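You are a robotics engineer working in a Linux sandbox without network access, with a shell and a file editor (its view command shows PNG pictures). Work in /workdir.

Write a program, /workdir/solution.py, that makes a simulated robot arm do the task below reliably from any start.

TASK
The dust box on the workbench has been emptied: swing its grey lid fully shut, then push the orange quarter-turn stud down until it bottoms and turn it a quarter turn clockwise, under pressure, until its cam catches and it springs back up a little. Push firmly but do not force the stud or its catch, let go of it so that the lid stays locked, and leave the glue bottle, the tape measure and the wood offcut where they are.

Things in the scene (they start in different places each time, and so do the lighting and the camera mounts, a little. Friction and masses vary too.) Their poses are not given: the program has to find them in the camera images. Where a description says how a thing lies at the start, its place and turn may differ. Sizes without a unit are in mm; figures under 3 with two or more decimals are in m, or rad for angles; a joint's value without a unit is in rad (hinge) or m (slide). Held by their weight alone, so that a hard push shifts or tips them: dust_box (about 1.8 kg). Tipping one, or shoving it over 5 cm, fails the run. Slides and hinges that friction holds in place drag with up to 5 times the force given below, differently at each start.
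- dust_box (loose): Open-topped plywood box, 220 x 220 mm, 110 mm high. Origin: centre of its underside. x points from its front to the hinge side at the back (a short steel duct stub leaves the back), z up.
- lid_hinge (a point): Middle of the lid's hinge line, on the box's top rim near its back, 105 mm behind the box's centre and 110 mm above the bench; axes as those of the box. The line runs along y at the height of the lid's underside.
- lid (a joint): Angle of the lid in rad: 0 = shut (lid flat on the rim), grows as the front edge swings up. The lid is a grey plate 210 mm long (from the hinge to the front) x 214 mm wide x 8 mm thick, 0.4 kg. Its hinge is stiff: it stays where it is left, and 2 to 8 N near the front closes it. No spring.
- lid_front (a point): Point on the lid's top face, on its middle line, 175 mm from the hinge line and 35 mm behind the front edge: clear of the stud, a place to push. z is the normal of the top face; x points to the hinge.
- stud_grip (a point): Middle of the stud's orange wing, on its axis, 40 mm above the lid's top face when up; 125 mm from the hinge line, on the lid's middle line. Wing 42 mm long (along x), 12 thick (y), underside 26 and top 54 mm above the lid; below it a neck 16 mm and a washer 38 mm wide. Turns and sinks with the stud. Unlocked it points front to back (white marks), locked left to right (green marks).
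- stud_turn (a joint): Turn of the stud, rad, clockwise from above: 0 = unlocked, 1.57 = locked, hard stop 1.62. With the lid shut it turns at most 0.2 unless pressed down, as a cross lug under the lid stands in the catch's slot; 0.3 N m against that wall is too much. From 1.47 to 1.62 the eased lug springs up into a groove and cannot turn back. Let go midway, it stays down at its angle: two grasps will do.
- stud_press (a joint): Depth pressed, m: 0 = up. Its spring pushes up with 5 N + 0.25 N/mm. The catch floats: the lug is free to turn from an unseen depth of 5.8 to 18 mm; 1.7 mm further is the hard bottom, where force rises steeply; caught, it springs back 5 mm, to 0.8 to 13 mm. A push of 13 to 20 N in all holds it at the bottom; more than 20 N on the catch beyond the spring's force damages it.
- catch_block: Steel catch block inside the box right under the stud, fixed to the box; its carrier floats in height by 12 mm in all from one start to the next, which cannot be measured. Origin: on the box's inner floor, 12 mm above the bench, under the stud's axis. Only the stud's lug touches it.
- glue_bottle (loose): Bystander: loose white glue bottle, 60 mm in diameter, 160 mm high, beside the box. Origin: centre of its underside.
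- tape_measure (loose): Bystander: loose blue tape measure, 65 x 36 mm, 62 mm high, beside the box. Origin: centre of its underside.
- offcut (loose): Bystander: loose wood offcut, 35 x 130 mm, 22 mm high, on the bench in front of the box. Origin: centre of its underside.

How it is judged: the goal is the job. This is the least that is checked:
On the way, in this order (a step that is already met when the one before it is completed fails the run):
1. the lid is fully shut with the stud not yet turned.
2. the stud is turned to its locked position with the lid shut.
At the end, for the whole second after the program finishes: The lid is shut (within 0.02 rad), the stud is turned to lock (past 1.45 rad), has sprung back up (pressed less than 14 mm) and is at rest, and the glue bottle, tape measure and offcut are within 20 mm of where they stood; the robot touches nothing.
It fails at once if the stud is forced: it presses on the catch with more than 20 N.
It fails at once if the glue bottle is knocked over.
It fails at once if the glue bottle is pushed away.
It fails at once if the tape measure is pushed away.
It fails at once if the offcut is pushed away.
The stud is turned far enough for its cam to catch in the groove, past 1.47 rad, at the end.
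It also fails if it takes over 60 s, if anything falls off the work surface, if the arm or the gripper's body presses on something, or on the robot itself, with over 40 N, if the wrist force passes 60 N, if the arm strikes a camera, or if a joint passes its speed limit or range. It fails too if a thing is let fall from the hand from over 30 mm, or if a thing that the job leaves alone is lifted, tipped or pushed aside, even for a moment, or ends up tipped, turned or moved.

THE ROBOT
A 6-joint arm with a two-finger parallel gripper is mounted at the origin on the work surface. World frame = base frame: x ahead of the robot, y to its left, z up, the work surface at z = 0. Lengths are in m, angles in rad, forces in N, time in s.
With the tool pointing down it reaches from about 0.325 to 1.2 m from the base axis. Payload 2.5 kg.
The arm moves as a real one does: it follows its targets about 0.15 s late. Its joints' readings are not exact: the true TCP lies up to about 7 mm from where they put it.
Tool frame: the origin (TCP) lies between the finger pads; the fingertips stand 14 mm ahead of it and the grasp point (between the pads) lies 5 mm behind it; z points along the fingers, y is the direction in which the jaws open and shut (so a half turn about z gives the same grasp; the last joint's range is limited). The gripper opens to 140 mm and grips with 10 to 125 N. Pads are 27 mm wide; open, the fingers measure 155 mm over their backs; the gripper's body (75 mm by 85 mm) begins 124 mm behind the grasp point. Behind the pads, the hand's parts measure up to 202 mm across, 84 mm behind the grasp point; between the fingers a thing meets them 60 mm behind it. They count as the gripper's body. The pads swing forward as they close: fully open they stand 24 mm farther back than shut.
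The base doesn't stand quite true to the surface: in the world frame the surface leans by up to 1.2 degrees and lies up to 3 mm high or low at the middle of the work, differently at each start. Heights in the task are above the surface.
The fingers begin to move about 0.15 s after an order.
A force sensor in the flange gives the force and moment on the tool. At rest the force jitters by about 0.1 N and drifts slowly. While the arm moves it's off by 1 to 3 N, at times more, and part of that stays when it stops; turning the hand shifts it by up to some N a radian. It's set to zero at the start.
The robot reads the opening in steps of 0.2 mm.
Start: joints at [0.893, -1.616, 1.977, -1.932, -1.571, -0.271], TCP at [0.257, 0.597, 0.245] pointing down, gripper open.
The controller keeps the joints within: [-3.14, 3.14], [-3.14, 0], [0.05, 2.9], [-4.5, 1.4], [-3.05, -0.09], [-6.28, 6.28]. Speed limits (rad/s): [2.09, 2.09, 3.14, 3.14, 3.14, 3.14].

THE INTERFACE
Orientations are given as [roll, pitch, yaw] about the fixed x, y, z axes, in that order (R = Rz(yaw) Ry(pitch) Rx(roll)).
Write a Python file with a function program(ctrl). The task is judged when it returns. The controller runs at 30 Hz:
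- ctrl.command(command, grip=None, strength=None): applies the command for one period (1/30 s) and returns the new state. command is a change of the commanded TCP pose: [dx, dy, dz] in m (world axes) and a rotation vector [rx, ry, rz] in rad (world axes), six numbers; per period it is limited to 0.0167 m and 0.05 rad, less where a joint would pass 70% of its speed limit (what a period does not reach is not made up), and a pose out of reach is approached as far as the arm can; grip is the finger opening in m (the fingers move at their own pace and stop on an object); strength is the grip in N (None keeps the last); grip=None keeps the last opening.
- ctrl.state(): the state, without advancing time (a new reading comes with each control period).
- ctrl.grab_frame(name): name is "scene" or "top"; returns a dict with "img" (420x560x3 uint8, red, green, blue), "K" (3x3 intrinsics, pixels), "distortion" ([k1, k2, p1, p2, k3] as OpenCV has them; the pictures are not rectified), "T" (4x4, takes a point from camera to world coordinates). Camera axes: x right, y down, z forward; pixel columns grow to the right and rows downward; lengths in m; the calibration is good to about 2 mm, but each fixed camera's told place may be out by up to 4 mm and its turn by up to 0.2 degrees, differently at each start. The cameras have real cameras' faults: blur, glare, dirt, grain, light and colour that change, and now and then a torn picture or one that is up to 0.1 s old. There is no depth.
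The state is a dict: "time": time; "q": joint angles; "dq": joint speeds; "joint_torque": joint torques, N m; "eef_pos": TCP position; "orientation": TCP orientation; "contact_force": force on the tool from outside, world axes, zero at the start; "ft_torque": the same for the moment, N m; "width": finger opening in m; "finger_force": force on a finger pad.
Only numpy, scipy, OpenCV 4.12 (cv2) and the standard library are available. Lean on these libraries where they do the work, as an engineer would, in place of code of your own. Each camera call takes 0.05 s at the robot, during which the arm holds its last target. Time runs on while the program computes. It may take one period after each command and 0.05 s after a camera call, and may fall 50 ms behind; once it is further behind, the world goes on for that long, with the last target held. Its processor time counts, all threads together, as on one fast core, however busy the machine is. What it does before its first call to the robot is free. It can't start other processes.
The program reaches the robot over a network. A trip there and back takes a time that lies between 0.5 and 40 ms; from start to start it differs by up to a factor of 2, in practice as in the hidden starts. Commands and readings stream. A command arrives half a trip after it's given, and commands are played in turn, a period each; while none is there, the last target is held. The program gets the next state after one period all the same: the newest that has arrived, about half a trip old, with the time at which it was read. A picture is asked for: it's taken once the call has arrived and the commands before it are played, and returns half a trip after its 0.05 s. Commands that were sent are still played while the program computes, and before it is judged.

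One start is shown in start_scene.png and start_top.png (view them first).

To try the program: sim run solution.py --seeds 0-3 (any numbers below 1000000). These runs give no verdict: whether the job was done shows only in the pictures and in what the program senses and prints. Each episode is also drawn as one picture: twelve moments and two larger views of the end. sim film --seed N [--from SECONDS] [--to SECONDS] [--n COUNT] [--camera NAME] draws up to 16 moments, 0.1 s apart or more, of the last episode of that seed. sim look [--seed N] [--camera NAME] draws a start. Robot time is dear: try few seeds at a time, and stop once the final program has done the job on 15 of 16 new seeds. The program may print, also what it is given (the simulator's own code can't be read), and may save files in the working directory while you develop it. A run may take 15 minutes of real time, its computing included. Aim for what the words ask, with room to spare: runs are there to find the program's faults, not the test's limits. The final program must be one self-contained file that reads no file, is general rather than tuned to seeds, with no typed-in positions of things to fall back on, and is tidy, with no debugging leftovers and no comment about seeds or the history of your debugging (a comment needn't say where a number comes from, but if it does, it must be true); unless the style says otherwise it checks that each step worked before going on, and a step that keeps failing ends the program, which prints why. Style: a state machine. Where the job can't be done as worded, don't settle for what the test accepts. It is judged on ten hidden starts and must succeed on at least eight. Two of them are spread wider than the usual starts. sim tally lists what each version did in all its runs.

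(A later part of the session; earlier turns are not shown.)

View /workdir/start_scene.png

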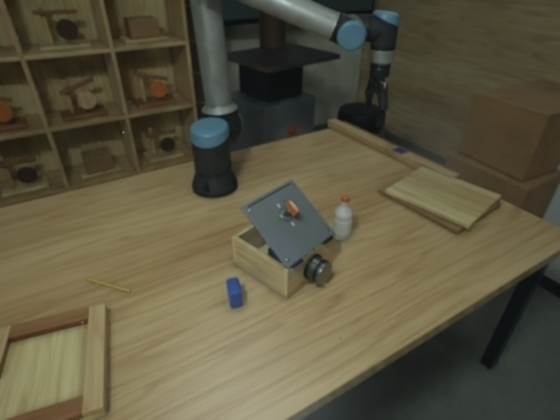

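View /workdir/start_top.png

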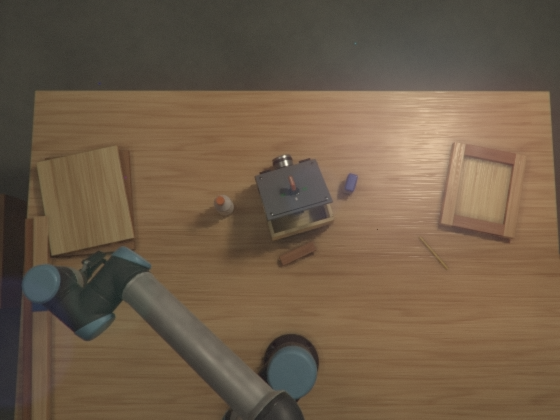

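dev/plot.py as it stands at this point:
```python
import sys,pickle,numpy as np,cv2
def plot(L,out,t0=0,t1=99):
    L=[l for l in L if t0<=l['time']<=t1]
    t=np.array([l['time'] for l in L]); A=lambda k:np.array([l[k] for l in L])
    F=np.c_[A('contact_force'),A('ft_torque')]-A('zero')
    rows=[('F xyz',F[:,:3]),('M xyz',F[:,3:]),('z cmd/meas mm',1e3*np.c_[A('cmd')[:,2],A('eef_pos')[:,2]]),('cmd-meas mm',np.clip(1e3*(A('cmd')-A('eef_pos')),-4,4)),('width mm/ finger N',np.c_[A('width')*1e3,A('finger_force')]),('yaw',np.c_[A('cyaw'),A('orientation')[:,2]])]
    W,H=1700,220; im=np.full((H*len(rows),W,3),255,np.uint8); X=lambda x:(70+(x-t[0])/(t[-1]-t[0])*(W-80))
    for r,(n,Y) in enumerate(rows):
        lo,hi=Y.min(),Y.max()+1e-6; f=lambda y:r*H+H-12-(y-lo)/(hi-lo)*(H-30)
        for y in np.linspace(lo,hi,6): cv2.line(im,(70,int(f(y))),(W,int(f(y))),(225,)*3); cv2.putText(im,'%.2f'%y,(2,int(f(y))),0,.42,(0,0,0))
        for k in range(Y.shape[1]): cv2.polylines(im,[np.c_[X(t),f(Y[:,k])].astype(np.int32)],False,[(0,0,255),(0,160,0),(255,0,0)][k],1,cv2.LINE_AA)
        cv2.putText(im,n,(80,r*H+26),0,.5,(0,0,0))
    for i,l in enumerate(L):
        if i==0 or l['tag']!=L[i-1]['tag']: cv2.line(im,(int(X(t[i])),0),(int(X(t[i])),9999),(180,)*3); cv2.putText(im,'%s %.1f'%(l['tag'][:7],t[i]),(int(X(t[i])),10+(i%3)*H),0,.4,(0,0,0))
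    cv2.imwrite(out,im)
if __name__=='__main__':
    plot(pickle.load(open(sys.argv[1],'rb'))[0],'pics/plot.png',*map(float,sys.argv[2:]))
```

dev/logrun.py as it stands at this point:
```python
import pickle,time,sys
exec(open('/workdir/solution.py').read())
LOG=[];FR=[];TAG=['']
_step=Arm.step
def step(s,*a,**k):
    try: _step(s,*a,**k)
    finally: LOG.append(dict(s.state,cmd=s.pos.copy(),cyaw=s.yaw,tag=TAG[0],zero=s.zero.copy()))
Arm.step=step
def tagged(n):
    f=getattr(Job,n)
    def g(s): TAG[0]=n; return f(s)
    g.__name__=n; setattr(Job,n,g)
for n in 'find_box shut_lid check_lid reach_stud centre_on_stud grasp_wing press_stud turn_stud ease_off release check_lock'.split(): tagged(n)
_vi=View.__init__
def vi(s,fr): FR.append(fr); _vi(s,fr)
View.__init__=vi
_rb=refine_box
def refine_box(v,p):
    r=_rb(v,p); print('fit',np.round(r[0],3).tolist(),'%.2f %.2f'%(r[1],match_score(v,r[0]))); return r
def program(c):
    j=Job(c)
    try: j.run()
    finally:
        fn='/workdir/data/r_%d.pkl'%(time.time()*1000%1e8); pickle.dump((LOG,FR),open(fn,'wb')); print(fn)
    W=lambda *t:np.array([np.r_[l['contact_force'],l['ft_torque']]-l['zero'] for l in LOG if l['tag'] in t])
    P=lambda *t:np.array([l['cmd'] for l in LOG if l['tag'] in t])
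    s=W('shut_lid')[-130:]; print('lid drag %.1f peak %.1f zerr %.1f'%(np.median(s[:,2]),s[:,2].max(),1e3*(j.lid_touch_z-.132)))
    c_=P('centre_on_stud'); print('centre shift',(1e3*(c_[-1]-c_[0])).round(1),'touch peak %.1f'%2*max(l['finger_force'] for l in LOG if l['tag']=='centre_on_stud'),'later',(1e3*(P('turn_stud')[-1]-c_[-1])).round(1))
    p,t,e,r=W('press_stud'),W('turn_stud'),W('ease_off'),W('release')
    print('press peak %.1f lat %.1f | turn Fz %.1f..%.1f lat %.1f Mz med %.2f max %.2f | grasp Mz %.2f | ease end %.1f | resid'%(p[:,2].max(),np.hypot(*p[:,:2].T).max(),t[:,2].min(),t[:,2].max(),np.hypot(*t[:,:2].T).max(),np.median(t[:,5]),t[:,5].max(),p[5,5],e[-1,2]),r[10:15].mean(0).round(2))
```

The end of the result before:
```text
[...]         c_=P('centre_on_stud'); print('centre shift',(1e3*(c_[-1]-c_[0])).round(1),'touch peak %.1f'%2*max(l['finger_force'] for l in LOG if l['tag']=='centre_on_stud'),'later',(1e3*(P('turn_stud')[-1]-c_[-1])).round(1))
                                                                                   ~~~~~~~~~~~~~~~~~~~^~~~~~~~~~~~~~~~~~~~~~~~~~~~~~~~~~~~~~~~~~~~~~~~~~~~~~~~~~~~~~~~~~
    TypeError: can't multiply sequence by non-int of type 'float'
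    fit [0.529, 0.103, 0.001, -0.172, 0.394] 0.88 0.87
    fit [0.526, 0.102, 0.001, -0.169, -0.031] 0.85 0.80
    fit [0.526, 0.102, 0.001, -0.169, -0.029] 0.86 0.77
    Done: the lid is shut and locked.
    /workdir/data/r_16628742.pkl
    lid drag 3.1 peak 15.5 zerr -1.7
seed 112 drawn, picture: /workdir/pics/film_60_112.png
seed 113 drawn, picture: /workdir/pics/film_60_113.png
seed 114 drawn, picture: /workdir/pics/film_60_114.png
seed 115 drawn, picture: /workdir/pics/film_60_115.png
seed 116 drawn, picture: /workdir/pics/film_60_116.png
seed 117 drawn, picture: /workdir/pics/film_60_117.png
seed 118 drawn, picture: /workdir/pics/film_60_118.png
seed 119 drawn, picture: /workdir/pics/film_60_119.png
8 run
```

```bash
cd /workdir; sed -i '/^    W=lambda/,$d' dev/logrun.py; cat > dev/summ.py <<'E'
import pickle,sys,numpy as np
np.set_printoptions(precision=1,suppress=True,linewidth=200)
for fn in sys.argv[1:]:
    LOG,FR=pickle.load(open(fn,'rb'))
    S=lambda t:[l for l in LOG if l['tag']==t]
    W=lambda t:np.array([np.r_[l['contact_force'],l['ft_torque']]-l['zero'] for l in S(t)])
    P=lambda t:np.array([l['eef_pos'] for l in S(t)])*1e3
    c=P('centre_on_stud'); p,t,e,r=W('press_stud'),W('turn_stud'),W('ease_off'),W('release'); lat=lambda w:np.hypot(*w[:,:2].T).max()
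    print(fn[-12:-4],'ctr',(c[-1]-c[0])[:2],'later',(P('turn_stud')[-1]-c[-1]),'| press pk %.1f lat %.1f | turn Fz %.1f..%.1f lat %.1f Mz %.2f max %.2f last %.2f | grasp Mz %.2f | ease min %.1f rise %.1f | resid'%(p[:,2].max(),lat(p),t[:,2].min(),t[:,2].max(),lat(t),np.median(t[:,5]),t[:,5].max(),t[-10,5],p[5,5],e[:,2].min(),P('release')[4,2]-P('ease_off')[0,2]),r[10:15,:3].mean(0),'lidlat %.1f'%lat(W('shut_lid')[-170:-20]),'T %.1f'%LOG[-1]['time'])
E
python3 dev/summ.py data/r_16*; python3 dev/plot.py data/r_16497936.pkl 0 12
```

View /workdir/pics/plot.png

```bash
cd /workdir; sim film --seed 112 --from 4 --to 11 --n 8 --camera scene; ls -t pics | head -3
```

```text
16497936 ctr [-4.8  2.1] later [  0.6   0.2 -16.8] | press pk 16.1 lat 3.6 | turn Fz 14.9..17.9 lat 2.3 Mz 0.07 max 0.09 last 0.07 | grasp Mz -0.03 | ease min 6.5 rise 5.3 | resid [ 0.1  0.2 -0.4] lidlat 11.2 T 42.6
16509369 ctr [-0.   3.6] later [  0.9   1.9 -12.3] | press pk 15.8 lat 3.5 | turn Fz 15.0..17.4 lat 1.9 Mz 0.16 max 0.19 last 0.17 | grasp Mz -0.12 | ease min 5.8 rise 5.2 | resid [ 0.1 -0.2 -0.2] lidlat 9.9 T 45.5
16510361 ctr [-5.   2.8] later [ -0.5   1.9 -15.5] | press pk 15.8 lat 3.7 | turn Fz 14.6..17.8 lat 1.6 Mz 0.09 max 0.12 last 0.08 | grasp Mz -0.05 | ease min 5.7 rise 5.2 | resid [-0.1 -0.4 -0.6] lidlat 11.4 T 45.5
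16519957 ctr [-2.   1.6] later [ -0.6   1.7 -18.5] | press pk 16.0 lat 3.3 | turn Fz 15.0..18.2 lat 1.6 Mz 0.06 max 0.09 last 0.09 | grasp Mz 0.01 | ease min 7.0 rise 5.2 | resid [ 0.3 -0.2 -0.5] lidlat 10.2 T 47.9
16602037 ctr [-2.  -0.1] later [-0.2  0.4 -9. ] | press pk 16.0 lat 4.3 | turn Fz 15.5..17.7 lat 1.4 Mz 0.05 max 0.07 last 0.07 | grasp Mz -0.02 | ease min 4.1 rise 5.3 | resid [-0.1 -0.3 -0.9] lidlat 11.0 T 38.6
16619317 ctr [3.1 2.3] later [ -0.1   1.7 -15.4] | press pk 15.8 lat 3.3 | turn Fz 15.3..18.3 lat 1.8 Mz 0.15 max 0.18 last 0.16 | grasp Mz -0.10 | ease min 6.5 rise 5.2 | resid [ 0.1 -0.4 -0.3] lidlat 10.1 T 43.4
16625735 ctr [4.3 1.4] later [-0.3  1.6 -8.6] | press pk 15.7 lat 3.9 | turn Fz 14.8..17.3 lat 2.0 Mz 0.13 max 0.15 last 0.12 | grasp Mz -0.11 | ease min 4.5 rise 5.2 | resid [ 0.1  0.1 -0.5] lidlat 9.1 T 44.4
16628742 ctr [2.7 1.4] later [ -0.1   1.3 -19.1] | press pk 15.7 lat 3.0 | turn Fz 14.9..18.0 lat 2.1 Mz 0.11 max 0.14 last 0.09 | grasp Mz 0.08 | ease min 6.9 rise 5.1 | resid [ 0.3  0.1 -0.6] lidlat 8.6 T 43.5
```

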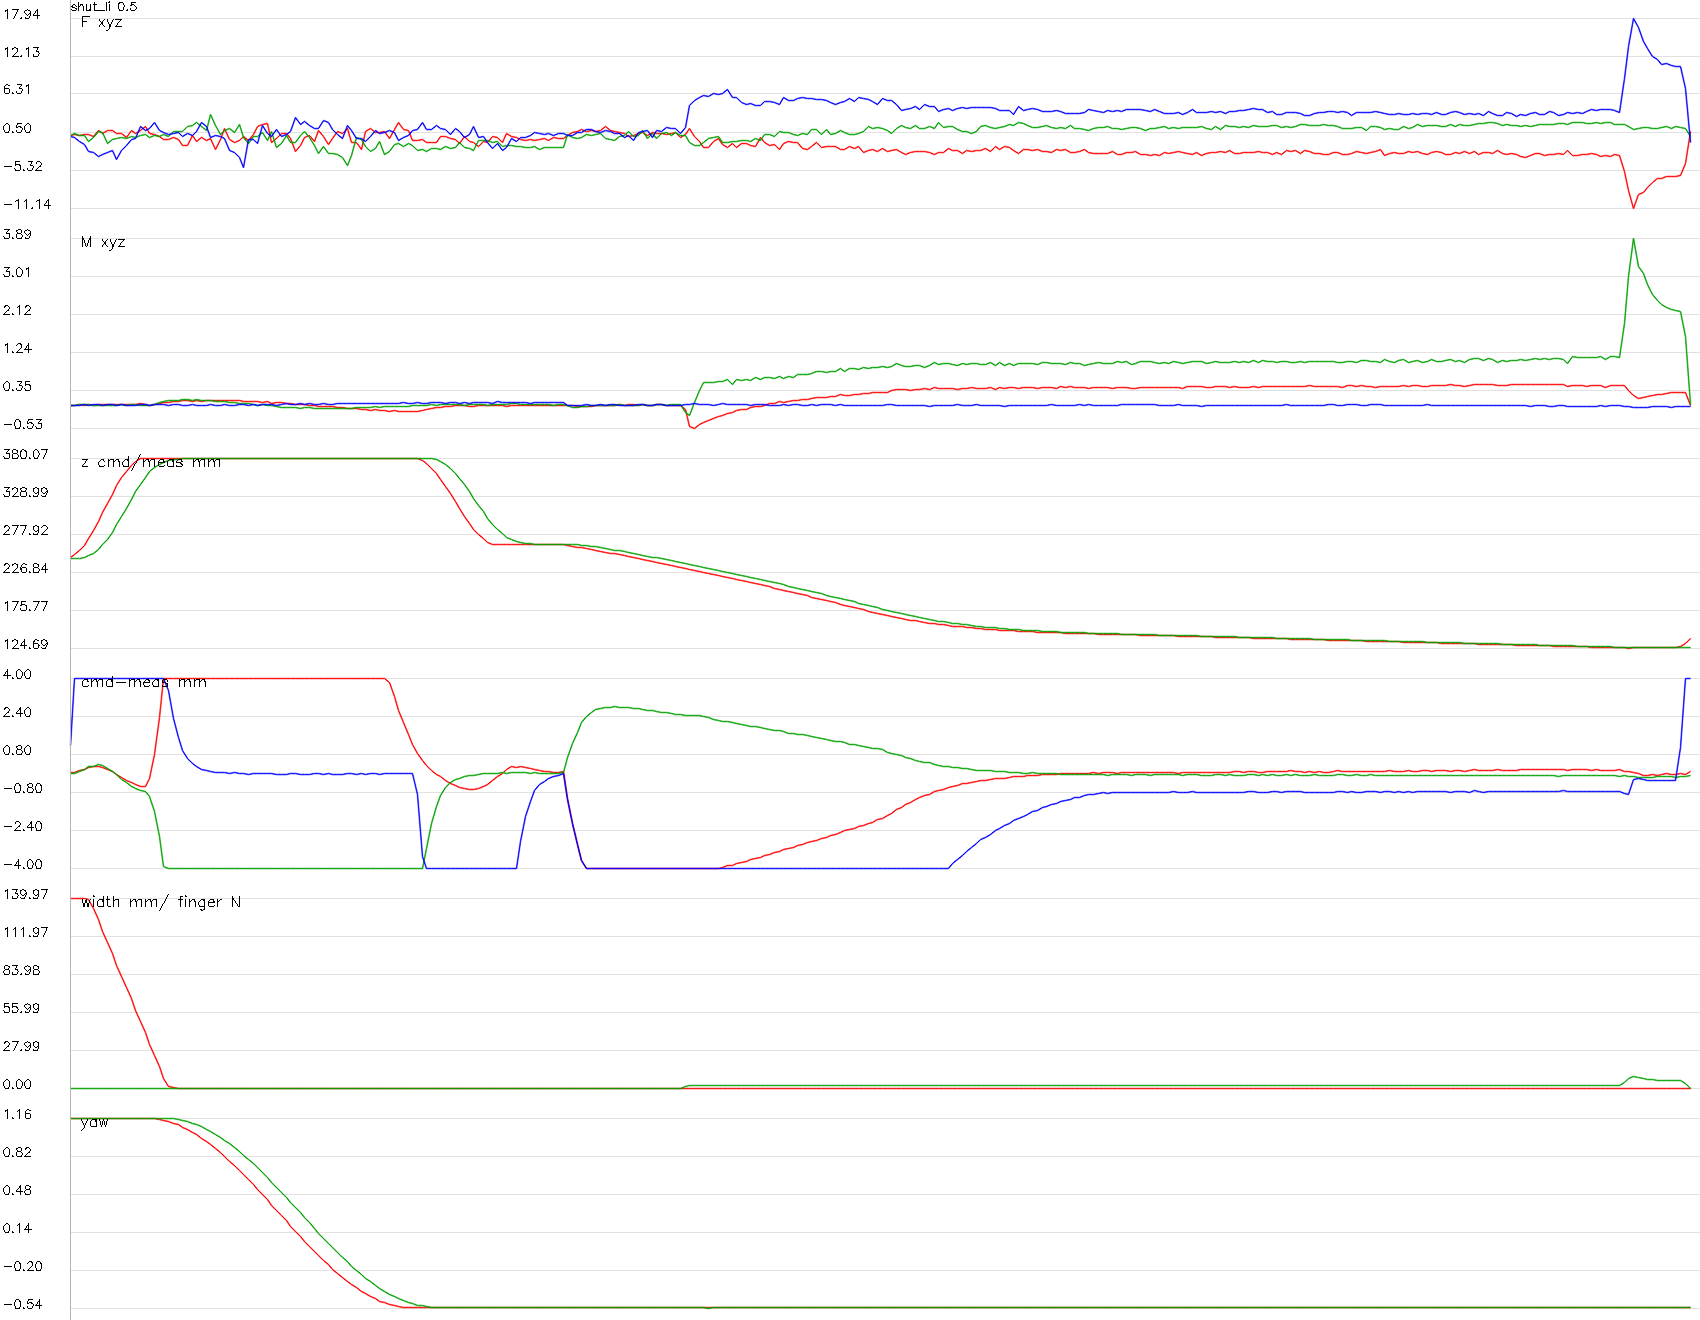

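```text
picture: /workdir/pics/part_0_112.png
part_0_112.png
plot.png
film_60_119.png
```

View /workdir/pics/part_0_112.png

```bash
cd /workdir; rm -f data/r_15*; mkdir -p data/old; mv data/r_* data/old; (cat dev/logrun.py; echo "LOCK_ANGLE=1.42") > dev/under.py; (cat dev/logrun.py; echo "LOCK_ANGLE=1.70") > dev/over.py; sim run dev/under.py --seeds 116; sim run dev/over.py --seeds 117; python3 - <<'E'
import pickle,glob,numpy as np
for fn in sorted(glob.glob('data/r_*')):
    L,_=pickle.load(open(fn,'rb'))
    y0=[l for l in L if l['tag']=='grasp_wing'][0]['cyaw']+0.03
    print(fn)
    for l in L[::2]:
        if l['tag'] in('turn_stud','ease_off','press_stud') and y0-l['cyaw']>1.40:
            w=np.r_[l['contact_force'],l['ft_torque']]-l['zero']; print('%.2f %s cmd %.3f meas %.3f z %.1f Fz %.1f Mz %.2f'%(l['time'],l['tag'],y0-l['cyaw'],y0-l['orientation'][2],l['eef_pos'][2]*1e3,w[2],w[5]))
E
```

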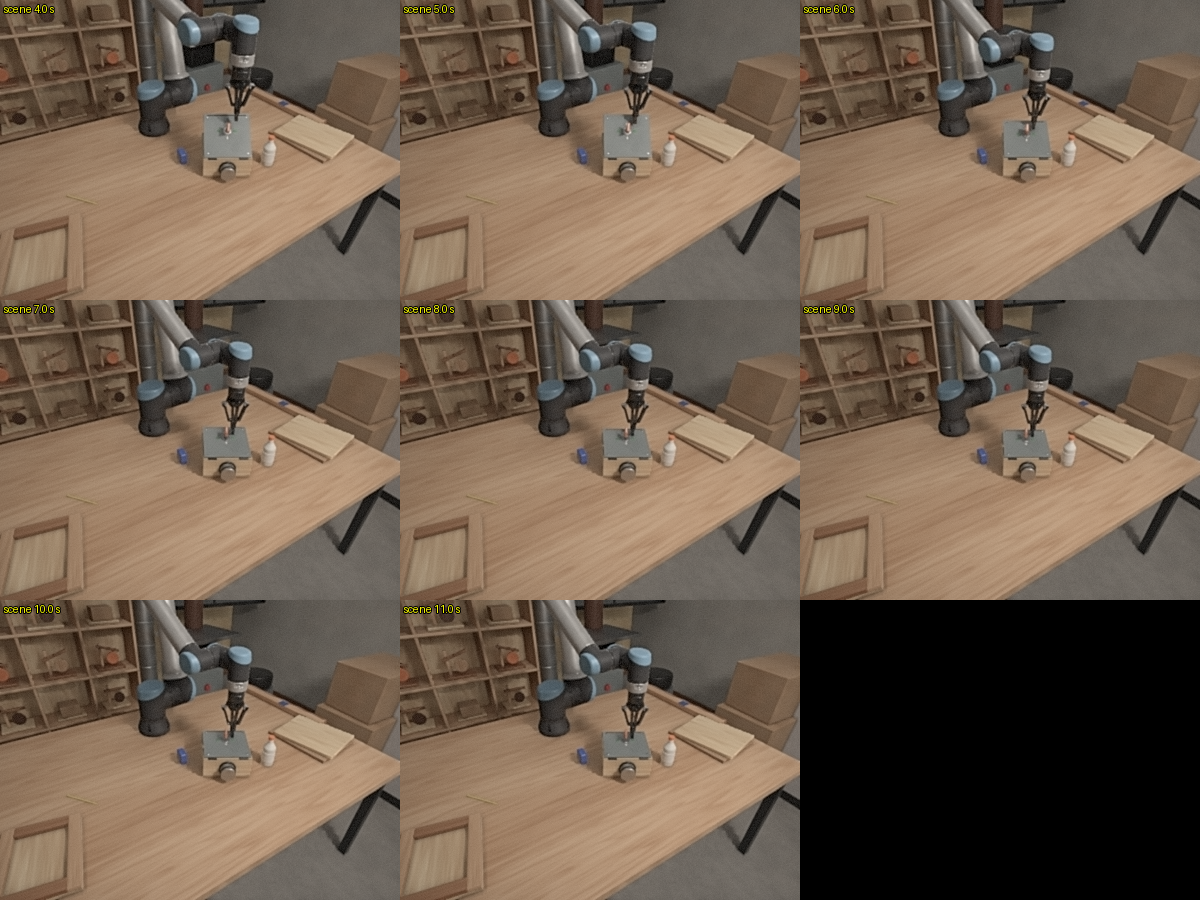

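```text
seed 116: ran (39.63 s, 0.27 s of it while the program computed)
  peaks (forces smoothed over 0.04 s; joint_speed as a share of its limit): {'wrist_N': 19.39, 'joint_speed': 0.44}
  printed:
    fit [0.479, 0.192, 0.0, 0.247, 0.603] 0.66 0.68
    fit [0.478, 0.193, 0.001, 0.265, -0.008] 0.76 0.62
    fit [0.478, 0.193, 0.001, 0.263, -0.01] 0.76 0.63
    Done: the lid is shut and locked.
    /workdir/data/r_16765442.pkl
seed 116 drawn, picture: /workdir/pics/film_61_116.png
1 run
seed 117: ran (47.13 s, 0.33 s of it while the program computed)
  peaks (forces smoothed over 0.04 s; joint_speed as a share of its limit): {'wrist_N': 17.01, 'joint_speed': 0.44}
  printed:
    fit [0.577, -0.215, 0.001, -0.128, 0.452] 0.83 0.81
    fit [0.572, -0.213, -0.001, -0.128, -0.014] 0.84 0.77
    fit [0.572, -0.213, -0.001, -0.128, -0.011] 0.81 0.82
    Done: the lid is shut and locked.
    /workdir/data/r_16886175.pkl
seed 117 drawn, picture: /workdir/pics/film_62_117.png
1 run
data/r_16765442.pkl
32.83 turn_stud cmd 1.410 meas 1.312 z 154.8 Fz 15.7 Mz 0.06
32.90 turn_stud cmd 1.425 meas 1.356 z 154.7 Fz 16.4 Mz 0.06
32.97 turn_stud cmd 1.425 meas 1.390 z 154.8 Fz 16.6 Mz 0.04
33.03 turn_stud cmd 1.425 meas 1.408 z 154.8 Fz 16.9 Mz 0.05
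33.10 turn_stud cmd 1.425 meas 1.417 z 154.8 Fz 16.7 Mz 0.05
33.17 turn_stud cmd 1.425 meas 1.421 z 154.8 Fz 16.8 Mz 0.07
33.23 ease_off cmd 1.425 meas 1.423 z 154.7 Fz 16.2 Mz 0.07
33.30 ease_off cmd 1.425 meas 1.424 z 154.8 Fz 14.1 Mz 0.06
33.37 ease_off cmd 1.425 meas 1.424 z 154.8 Fz 11.3 Mz 0.06
33.43 ease_off cmd 1.425 meas 1.425 z 154.9 Fz 8.7 Mz 0.07
33.50 ease_off cmd 1.425 meas 1.425 z 154.9 Fz 6.4 Mz 0.05
33.57 ease_off cmd 1.425 meas 1.425 z 155.1 Fz 6.5 Mz 0.07
33.63 ease_off cmd 1.425 meas 1.425 z 155.2 Fz 6.1 Mz 0.06
33.70 ease_off cmd 1.425 meas 1.425 z 155.3 Fz 6.3 Mz 0.05
33.77 ease_off cmd 1.425 meas 1.425 z 155.5 Fz 6.3 Mz 0.05
33.83 ease_off cmd 1.425 meas 1.425 z 155.6 Fz 6.1 Mz 0.04
33.90 ease_off cmd 1.425 meas 1.425 z 155.8 Fz 6.4 Mz 0.04
33.97 ease_off cmd 1.425 meas 1.425 z 155.9 Fz 6.3 Mz 0.05
34.03 ease_off cmd 1.425 meas 1.425 z 156.1 Fz 6.0 Mz 0.05
34.10 ease_off cmd 1.425 meas 1.425 z 156.3 Fz 6.1 Mz 0.05
34.17 ease_off cmd 1.425 meas 1.425 z 156.4 Fz 5.8 Mz 0.05
34.23 ease_off cmd 1.425 meas 1.425 z 156.6 Fz 5.8 Mz 0.05
34.30 ease_off cmd 1.425 meas 1.425 z 156.8 Fz 5.3 Mz 0.04
34.37 ease_off cmd 1.425 meas 1.425 z 157.0 Fz 5.6 Mz 0.06
34.43 ease_off cmd 1.425 meas 1.425 z 157.2 Fz 5.7 Mz 0.02
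34.50 ease_off cmd 1.425 meas 1.425 z 157.4 Fz 5.5 Mz 0.03
34.57 ease_off cmd 1.425 meas 1.425 z 157.6 Fz 5.1 Mz 0.03
34.63 ease_off cmd 1.425 meas 1.425 z 157.8 Fz 5.0 Mz 0.02
34.70 ease_off cmd 1.425 meas 1.425 z 158.0 Fz 4.6 Mz 0.02
34.77 ease_off cmd 1.425 meas 1.425 z 158.2 Fz 4.4 Mz 0.02
34.83 ease_off cmd 1.425 meas 1.425 z 158.4 Fz 4.6 Mz 0.02
34.90 ease_off cmd 1.425 meas 1.425 z 158.5 Fz 4.4 Mz 0.02
34.97 ease_off cmd 1.425 meas 1.425 z 158.8 Fz 4.3 Mz 0.02
35.03 ease_off cmd 1.425 meas 1.425 z 159.0 Fz 4.2 Mz 0.01
35.10 ease_off cmd 1.425 meas 1.425 z 159.2 Fz 4.1 Mz 0.01
35.17 ease_off cmd 1.425 meas 1.425 z 159.4 Fz 3.8 Mz 0.00
35.23 ease_off cmd 1.425 meas 1.425 z 159.5 Fz 3.4 Mz -0.01
data/r_16886175.pkl
37.08 turn_stud cmd 1.410 meas 1.312 z 150.6 Fz 16.3 Mz 0.13
37.15 turn_stud cmd 1.438 meas 1.356 z 150.6 Fz 16.4 Mz 0.13
37.22 turn_stud cmd 1.460 meas 1.393 z 150.6 Fz 16.7 Mz 0.14
37.28 turn_stud cmd 1.478 meas 1.424 z 150.6 Fz 16.4 Mz 0.14
37.35 turn_stud cmd 1.492 meas 1.448 z 150.6 Fz 16.3 Mz 0.13
37.42 turn_stud cmd 1.503 meas 1.468 z 150.6 Fz 16.6 Mz 0.14
37.48 turn_stud cmd 1.513 meas 1.484 z 150.6 Fz 16.6 Mz 0.13
37.55 turn_stud cmd 1.523 meas 1.497 z 150.6 Fz 16.2 Mz 0.13
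37.62 turn_stud cmd 1.533 meas 1.509 z 150.6 Fz 16.3 Mz 0.14
37.68 turn_stud cmd 1.543 meas 1.519 z 150.6 Fz 16.0 Mz 0.13
37.75 turn_stud cmd 1.553 meas 1.530 z 150.6 Fz 15.7 Mz 0.13
37.82 turn_stud cmd 1.563 meas 1.540 z 150.6 Fz 16.1 Mz 0.12
37.88 turn_stud cmd 1.573 meas 1.550 z 150.6 Fz 16.0 Mz 0.14
37.95 turn_stud cmd 1.583 meas 1.560 z 150.6 Fz 16.3 Mz 0.13
38.02 turn_stud cmd 1.593 meas 1.570 z 150.6 Fz 16.8 Mz 0.12
38.08 turn_stud cmd 1.603 meas 1.580 z 150.6 Fz 16.4 Mz 0.12
38.15 turn_stud cmd 1.613 meas 1.590 z 150.6 Fz 16.5 Mz 0.13
38.22 turn_stud cmd 1.623 meas 1.600 z 150.6 Fz 16.5 Mz 0.14
38.28 turn_stud cmd 1.633 meas 1.610 z 150.6 Fz 16.7 Mz 0.13
38.35 turn_stud cmd 1.643 meas 1.620 z 150.6 Fz 16.4 Mz 0.14
38.42 turn_stud cmd 1.653 meas 1.630 z 150.6 Fz 16.5 Mz 0.21
38.48 turn_stud cmd 1.657 meas 1.640 z 150.6 Fz 16.2 Mz 0.39
38.55 turn_stud cmd 1.652 meas 1.648 z 150.6 Fz 16.3 Mz 0.53
38.62 turn_stud cmd 1.643 meas 1.651 z 150.7 Fz 16.2 Mz 0.56
38.68 turn_stud cmd 1.634 meas 1.648 z 150.6 Fz 16.3 Mz 0.49
38.75 turn_stud cmd 1.629 meas 1.643 z 150.6 Fz 15.9 Mz 0.36
38.82 turn_stud cmd 1.628 meas 1.636 z 150.6 Fz 15.8 Mz 0.22
38.88 turn_stud cmd 1.628 meas 1.632 z 150.6 Fz 15.7 Mz 0.15
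38.95 turn_stud cmd 1.628 meas 1.630 z 150.6 Fz 15.9 Mz 0.11
39.02 turn_stud cmd 1.628 meas 1.629 z 150.6 Fz 16.0 Mz 0.07
39.08 turn_stud cmd 1.628 meas 1.628 z 150.6 Fz 16.3 Mz 0.08
39.15 ease_off cmd 1.628 meas 1.628 z 150.6 Fz 16.4 Mz 0.08
39.22 ease_off cmd 1.628 meas 1.628 z 150.7 Fz 14.8 Mz 0.06
39.28 ease_off cmd 1.628 meas 1.628 z 150.7 Fz 11.9 Mz 0.08
39.35 ease_off cmd 1.628 meas 1.628 z 150.8 Fz 9.7 Mz 0.08
39.42 ease_off cmd 1.628 meas 1.628 z 150.8 Fz 7.4 Mz 0.09
39.48 ease_off cmd 1.628 meas 1.628 z 150.9 Fz 6.2 Mz 0.09
39.55 ease_off cmd 1.628 meas 1.628 z 151.0 Fz 6.1 Mz 0.07
39.62 ease_off cmd 1.628 meas 1.628 z 151.1 Fz 6.1 Mz 0.08
39.68 ease_off cmd 1.628 meas 1.628 z 151.3 Fz 6.0 Mz 0.08
39.75 ease_off cmd 1.628 meas 1.628 z 151.4 Fz 5.9 Mz 0.08
39.82 ease_off cmd 1.628 meas 1.628 z 151.5 Fz 6.0 Mz 0.07
39.88 ease_off cmd 1.628 meas 1.628 z 151.7 Fz 5.8 Mz 0.08
39.95 ease_off cmd 1.628 meas 1.628 z 151.9 Fz 5.6 Mz 0.09
40.02 ease_off cmd 1.628 meas 1.628 z 152.0 Fz 5.7 Mz 0.07
40.08 ease_off cmd 1.628 meas 1.628 z 152.2 Fz 5.7 Mz 0.07
40.15 ease_off cmd 1.628 meas 1.628 z 152.4 Fz 5.7 Mz 0.07
40.22 ease_off cmd 1.628 meas 1.628 z 152.6 Fz 5.6 Mz 0.07
40.28 ease_off cmd 1.628 meas 1.628 z 152.8 Fz 5.8 Mz 0.08
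40.35 ease_off cmd 1.628 meas 1.628 z 153.0 Fz 5.7 Mz 0.08
40.42 ease_off cmd 1.628 meas 1.628 z 153.2 Fz 5.2 Mz 0.09
40.48 ease_off cmd 1.628 meas 1.628 z 153.4 Fz 5.1 Mz 0.08
40.55 ease_off cmd 1.628 meas 1.628 z 153.6 Fz 5.2 Mz 0.09
40.62 ease_off cmd 1.628 meas 1.628 z 153.8 Fz 5.1 Mz 0.09
40.68 ease_off cmd 1.628 meas 1.628 z 153.9 Fz 5.2 Mz 0.09
40.75 ease_off cmd 1.628 meas 1.628 z 154.2 Fz 5.3 Mz 0.08
40.82 ease_off cmd 1.628 meas 1.628 z 154.4 Fz 5.1 Mz 0.09
40.88 ease_off cmd 1.628 meas 1.628 z 154.6 Fz 4.9 Mz 0.07
40.95 ease_off cmd 1.628 meas 1.628 z 154.8 Fz 4.8 Mz 0.07
41.02 ease_off cmd 1.628 meas 1.628 z 155.0 Fz 4.7 Mz 0.09
41.08 ease_off cmd 1.628 meas 1.628 z 155.2 Fz 4.7 Mz 0.09
41.15 ease_off cmd 1.628 meas 1.628 z 155.4 Fz 5.0 Mz 0.09
```

```bash
cd /workdir; mv data/r_* data/old; (cat dev/logrun.py; cat <<'E'
LOCK_ANGLE=1.30
_eo=Job.ease_off
def ease_off(s):
    try: return _eo(s)
    except StepFailed:
        s.lock_angle=1.70; raise
Job.ease_off=ease_off
E
) > dev/under.py; sim run dev/under.py --seeds 116; python3 - <<'E'
import pickle,glob,numpy as np
for fn in sorted(glob.glob('data/r_*')):
    L,_=pickle.load(open(fn,'rb'))
    y0=[l for l in L if l['tag']=='grasp_wing'][0]['cyaw']+0.03
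    for l in L[::2]:
        if l['tag'] in('turn_stud','ease_off','press_stud') and y0-l['cyaw']>1.29:
            w=np.r_[l['contact_force'],l['ft_torque']]-l['zero']; print('%.2f %s cmd %.3f meas %.3f z %.1f Fz %.1f Mz %.2f'%(l['time'],l['tag'],y0-l['cyaw'],y0-l['orientation'][2],l['eef_pos'][2]*1e3,w[2],w[5]))
E
```

```text
seed 116: ran (45.3 s, 0.28 s of it while the program computed)
  peaks (forces smoothed over 0.04 s; joint_speed as a share of its limit): {'wrist_N': 19.39, 'joint_speed': 0.44}
  printed:
    fit [0.479, 0.192, 0.0, 0.247, 0.603] 0.66 0.68
    fit [0.478, 0.193, 0.001, 0.265, -0.008] 0.76 0.62
    ease_off: the stud did not spring back; trying again
    fit [0.478, 0.193, 0.001, 0.272, -0.005] 0.73 0.63
    Done: the lid is shut and locked.
    /workdir/data/r_17022527.pkl
seed 116 drawn, picture: /workdir/pics/film_63_116.png
1 run
32.70 turn_stud cmd 1.305 meas 1.209 z 154.8 Fz 16.7 Mz 0.06
32.77 turn_stud cmd 1.305 meas 1.254 z 154.7 Fz 16.1 Mz 0.06
32.83 turn_stud cmd 1.305 meas 1.281 z 154.8 Fz 15.9 Mz 0.06
32.90 turn_stud cmd 1.305 meas 1.293 z 154.7 Fz 16.5 Mz 0.06
32.97 turn_stud cmd 1.305 meas 1.300 z 154.8 Fz 16.7 Mz 0.04
33.03 ease_off cmd 1.305 meas 1.302 z 154.8 Fz 16.4 Mz 0.05
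33.10 ease_off cmd 1.305 meas 1.304 z 154.8 Fz 14.4 Mz 0.05
33.17 ease_off cmd 1.305 meas 1.304 z 154.8 Fz 11.8 Mz 0.07
33.23 ease_off cmd 1.305 meas 1.304 z 154.9 Fz 8.8 Mz 0.06
33.30 ease_off cmd 1.305 meas 1.305 z 155.0 Fz 6.6 Mz 0.06
33.37 ease_off cmd 1.305 meas 1.305 z 155.1 Fz 6.2 Mz 0.05
33.43 ease_off cmd 1.305 meas 1.305 z 155.2 Fz 6.3 Mz 0.06
33.50 ease_off cmd 1.305 meas 1.305 z 155.3 Fz 6.1 Mz 0.04
33.57 ease_off cmd 1.305 meas 1.305 z 155.5 Fz 6.4 Mz 0.06
33.63 ease_off cmd 1.305 meas 1.305 z 155.6 Fz 6.0 Mz 0.05
33.70 ease_off cmd 1.305 meas 1.305 z 155.7 Fz 6.2 Mz 0.05
33.77 ease_off cmd 1.305 meas 1.305 z 155.9 Fz 6.1 Mz 0.05
33.83 ease_off cmd 1.305 meas 1.305 z 156.1 Fz 6.0 Mz 0.04
33.90 ease_off cmd 1.305 meas 1.305 z 156.3 Fz 6.3 Mz 0.04
33.97 ease_off cmd 1.305 meas 1.305 z 156.5 Fz 6.1 Mz 0.05
34.03 ease_off cmd 1.305 meas 1.305 z 156.7 Fz 4.9 Mz 0.05
34.10 ease_off cmd 1.305 meas 1.305 z 156.8 Fz 3.0 Mz 0.05
34.17 ease_off cmd 1.305 meas 1.305 z 156.9 Fz 0.6 Mz 0.06
34.23 press_stud cmd 1.305 meas 1.305 z 157.0 Fz -1.0 Mz 0.05
34.30 press_stud cmd 1.305 meas 1.305 z 156.9 Fz -0.4 Mz 0.04
34.37 press_stud cmd 1.305 meas 1.305 z 156.9 Fz 2.4 Mz 0.06
34.43 press_stud cmd 1.305 meas 1.305 z 156.7 Fz 5.1 Mz 0.03
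34.50 press_stud cmd 1.305 meas 1.305 z 156.5 Fz 6.2 Mz 0.04
34.57 press_stud cmd 1.305 meas 1.305 z 156.3 Fz 6.0 Mz 0.05
34.63 press_stud cmd 1.305 meas 1.305 z 156.1 Fz 6.0 Mz 0.04
34.70 press_stud cmd 1.305 meas 1.305 z 155.9 Fz 5.8 Mz 0.04
34.77 press_stud cmd 1.305 meas 1.305 z 155.7 Fz 5.8 Mz 0.04
34.83 press_stud cmd 1.305 meas 1.305 z 155.6 Fz 6.2 Mz 0.04
34.90 press_stud cmd 1.305 meas 1.305 z 155.4 Fz 6.1 Mz 0.05
34.97 press_stud cmd 1.305 meas 1.305 z 155.2 Fz 6.2 Mz 0.05
35.03 press_stud cmd 1.305 meas 1.305 z 155.1 Fz 6.2 Mz 0.05
35.10 press_stud cmd 1.305 meas 1.305 z 154.9 Fz 8.8 Mz 0.05
35.17 press_stud cmd 1.305 meas 1.305 z 154.9 Fz 11.8 Mz 0.05
35.23 press_stud cmd 1.305 meas 1.305 z 154.8 Fz 13.7 Mz 0.04
35.30 press_stud cmd 1.305 meas 1.305 z 154.8 Fz 14.9 Mz 0.02
35.37 press_stud cmd 1.305 meas 1.305 z 154.8 Fz 14.6 Mz 0.04
35.43 press_stud cmd 1.305 meas 1.305 z 154.8 Fz 14.0 Mz 0.05
35.50 press_stud cmd 1.305 meas 1.305 z 154.8 Fz 13.0 Mz 0.06
35.57 press_stud cmd 1.305 meas 1.305 z 154.8 Fz 12.5 Mz 0.06
35.63 press_stud cmd 1.305 meas 1.305 z 154.8 Fz 12.4 Mz 0.04
35.70 press_stud cmd 1.305 meas 1.305 z 154.8 Fz 12.6 Mz 0.07
35.77 press_stud cmd 1.305 meas 1.305 z 154.8 Fz 12.8 Mz 0.05
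35.83 press_stud cmd 1.305 meas 1.305 z 154.8 Fz 13.9 Mz 0.05
35.90 press_stud cmd 1.305 meas 1.305 z 154.8 Fz 14.0 Mz 0.06
35.97 press_stud cmd 1.305 meas 1.305 z 154.8 Fz 14.7 Mz 0.04
36.03 press_stud cmd 1.305 meas 1.305 z 154.8 Fz 14.8 Mz 0.05
36.10 press_stud cmd 1.305 meas 1.305 z 154.8 Fz 14.8 Mz 0.06
36.17 press_stud cmd 1.305 meas 1.305 z 154.8 Fz 15.0 Mz 0.05
36.23 press_stud cmd 1.305 meas 1.305 z 154.8 Fz 15.1 Mz 0.05
36.30 press_stud cmd 1.305 meas 1.305 z 154.8 Fz 14.9 Mz 0.04
36.37 press_stud cmd 1.305 meas 1.305 z 154.8 Fz 15.1 Mz 0.04
36.43 press_stud cmd 1.305 meas 1.305 z 154.8 Fz 15.1 Mz 0.04
36.50 press_stud cmd 1.305 meas 1.305 z 154.8 Fz 15.2 Mz 0.05
36.57 press_stud cmd 1.305 meas 1.305 z 154.8 Fz 15.3 Mz 0.05
36.63 press_stud cmd 1.305 meas 1.305 z 154.8 Fz 15.6 Mz 0.05
36.70 press_stud cmd 1.305 meas 1.305 z 154.8 Fz 15.6 Mz 0.05
36.77 turn_stud cmd 1.354 meas 1.306 z 154.8 Fz 15.8 Mz 0.06
36.83 turn_stud cmd 1.393 meas 1.322 z 154.7 Fz 15.8 Mz 0.05
36.90 turn_stud cmd 1.425 meas 1.351 z 154.8 Fz 16.3 Mz 0.05
36.97 turn_stud cmd 1.450 meas 1.383 z 154.7 Fz 15.8 Mz 0.06
37.03 turn_stud cmd 1.469 meas 1.413 z 154.7 Fz 16.0 Mz 0.05
37.10 turn_stud cmd 1.485 meas 1.438 z 154.8 Fz 15.9 Mz 0.06
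37.17 turn_stud cmd 1.498 meas 1.460 z 154.8 Fz 16.2 Mz 0.06
37.23 turn_stud cmd 1.508 meas 1.477 z 154.8 Fz 15.9 Mz 0.06
37.30 turn_stud cmd 1.518 meas 1.491 z 154.8 Fz 15.4 Mz 0.05
37.37 turn_stud cmd 1.528 meas 1.503 z 154.8 Fz 15.7 Mz 0.06
37.43 turn_stud cmd 1.538 meas 1.514 z 154.8 Fz 15.7 Mz 0.06
37.50 turn_stud cmd 1.548 meas 1.525 z 154.7 Fz 16.0 Mz 0.06
37.57 turn_stud cmd 1.558 meas 1.535 z 154.8 Fz 15.9 Mz 0.06
37.63 turn_stud cmd 1.568 meas 1.545 z 154.8 Fz 16.3 Mz 0.06
37.70 turn_stud cmd 1.578 meas 1.555 z 154.7 Fz 16.5 Mz 0.06
37.77 turn_stud cmd 1.588 meas 1.565 z 154.8 Fz 16.4 Mz 0.05
37.83 turn_stud cmd 1.598 meas 1.575 z 154.7 Fz 16.6 Mz 0.06
37.90 turn_stud cmd 1.608 meas 1.585 z 154.8 Fz 16.8 Mz 0.06
37.97 turn_stud cmd 1.618 meas 1.595 z 154.7 Fz 16.5 Mz 0.05
38.03 turn_stud cmd 1.628 meas 1.605 z 154.7 Fz 15.9 Mz 0.05
38.10 turn_stud cmd 1.638 meas 1.615 z 154.8 Fz 16.8 Mz 0.07
38.17 turn_stud cmd 1.648 meas 1.625 z 154.7 Fz 16.6 Mz 0.17
38.23 turn_stud cmd 1.652 meas 1.635 z 154.8 Fz 16.5 Mz 0.33
38.30 turn_stud cmd 1.647 meas 1.643 z 154.8 Fz 17.2 Mz 0.48
38.37 turn_stud cmd 1.638 meas 1.646 z 154.7 Fz 16.7 Mz 0.54
38.43 turn_stud cmd 1.629 meas 1.643 z 154.8 Fz 16.8 Mz 0.46
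38.50 turn_stud cmd 1.624 meas 1.638 z 154.8 Fz 16.7 Mz 0.33
38.57 turn_stud cmd 1.623 meas 1.632 z 154.7 Fz 16.9 Mz 0.24
38.63 turn_stud cmd 1.623 meas 1.627 z 154.7 Fz 16.6 Mz 0.16
38.70 turn_stud cmd 1.623 meas 1.625 z 154.8 Fz 16.4 Mz 0.12
38.77 turn_stud cmd 1.623 meas 1.624 z 154.8 Fz 16.2 Mz 0.11
38.83 turn_stud cmd 1.623 meas 1.623 z 154.8 Fz 16.3 Mz 0.10
38.90 ease_off cmd 1.623 meas 1.623 z 154.8 Fz 16.4 Mz 0.08
38.97 ease_off cmd 1.623 meas 1.623 z 154.8 Fz 14.5 Mz 0.09
39.03 ease_off cmd 1.623 meas 1.623 z 154.8 Fz 11.3 Mz 0.10
39.10 ease_off cmd 1.623 meas 1.623 z 154.9 Fz 9.0 Mz 0.11
39.17 ease_off cmd 1.623 meas 1.623 z 154.9 Fz 7.0 Mz 0.10
39.23 ease_off cmd 1.623 meas 1.623 z 155.0 Fz 6.1 Mz 0.11
39.30 ease_off cmd 1.623 meas 1.623 z 155.2 Fz 6.2 Mz 0.10
39.37 ease_off cmd 1.623 meas 1.623 z 155.3 Fz 6.1 Mz 0.09
39.43 ease_off cmd 1.623 meas 1.623 z 155.4 Fz 6.2 Mz 0.09
39.50 ease_off cmd 1.623 meas 1.623 z 155.5 Fz 6.2 Mz 0.10
39.57 ease_off cmd 1.623 meas 1.623 z 155.7 Fz 6.0 Mz 0.10
39.63 ease_off cmd 1.623 meas 1.623 z 155.9 Fz 6.1 Mz 0.11
39.70 ease_off cmd 1.623 meas 1.623 z 156.0 Fz 5.7 Mz 0.11
39.77 ease_off cmd 1.623 meas 1.623 z 156.2 Fz 5.7 Mz 0.10
39.83 ease_off cmd 1.623 meas 1.623 z 156.4 Fz 5.5 Mz 0.09
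39.90 ease_off cmd 1.623 meas 1.623 z 156.6 Fz 5.5 Mz 0.09
39.97 ease_off cmd 1.623 meas 1.623 z 156.8 Fz 5.4 Mz 0.09
40.03 ease_off cmd 1.623 meas 1.623 z 156.9 Fz 5.4 Mz 0.08
40.10 ease_off cmd 1.623 meas 1.623 z 157.2 Fz 5.3 Mz 0.08
40.17 ease_off cmd 1.623 meas 1.623 z 157.3 Fz 5.2 Mz 0.10
40.23 ease_off cmd 1.623 meas 1.623 z 157.5 Fz 5.4 Mz 0.09
40.30 ease_off cmd 1.623 meas 1.623 z 157.8 Fz 4.9 Mz 0.10
40.37 ease_off cmd 1.623 meas 1.623 z 157.9 Fz 5.0 Mz 0.09
40.43 ease_off cmd 1.623 meas 1.623 z 158.1 Fz 5.1 Mz 0.10
40.50 ease_off cmd 1.623 meas 1.623 z 158.3 Fz 4.7 Mz 0.09
40.57 ease_off cmd 1.623 meas 1.623 z 158.5 Fz 4.8 Mz 0.09
40.63 ease_off cmd 1.623 meas 1.623 z 158.7 Fz 5.1 Mz 0.09
40.70 ease_off cmd 1.623 meas 1.623 z 158.9 Fz 5.1 Mz 0.10
40.77 ease_off cmd 1.623 meas 1.623 z 159.1 Fz 4.6 Mz 0.09
40.83 ease_off cmd 1.623 meas 1.623 z 159.3 Fz 4.8 Mz 0.10
40.90 ease_off cmd 1.623 meas 1.623 z 159.5 Fz 4.7 Mz 0.10
```

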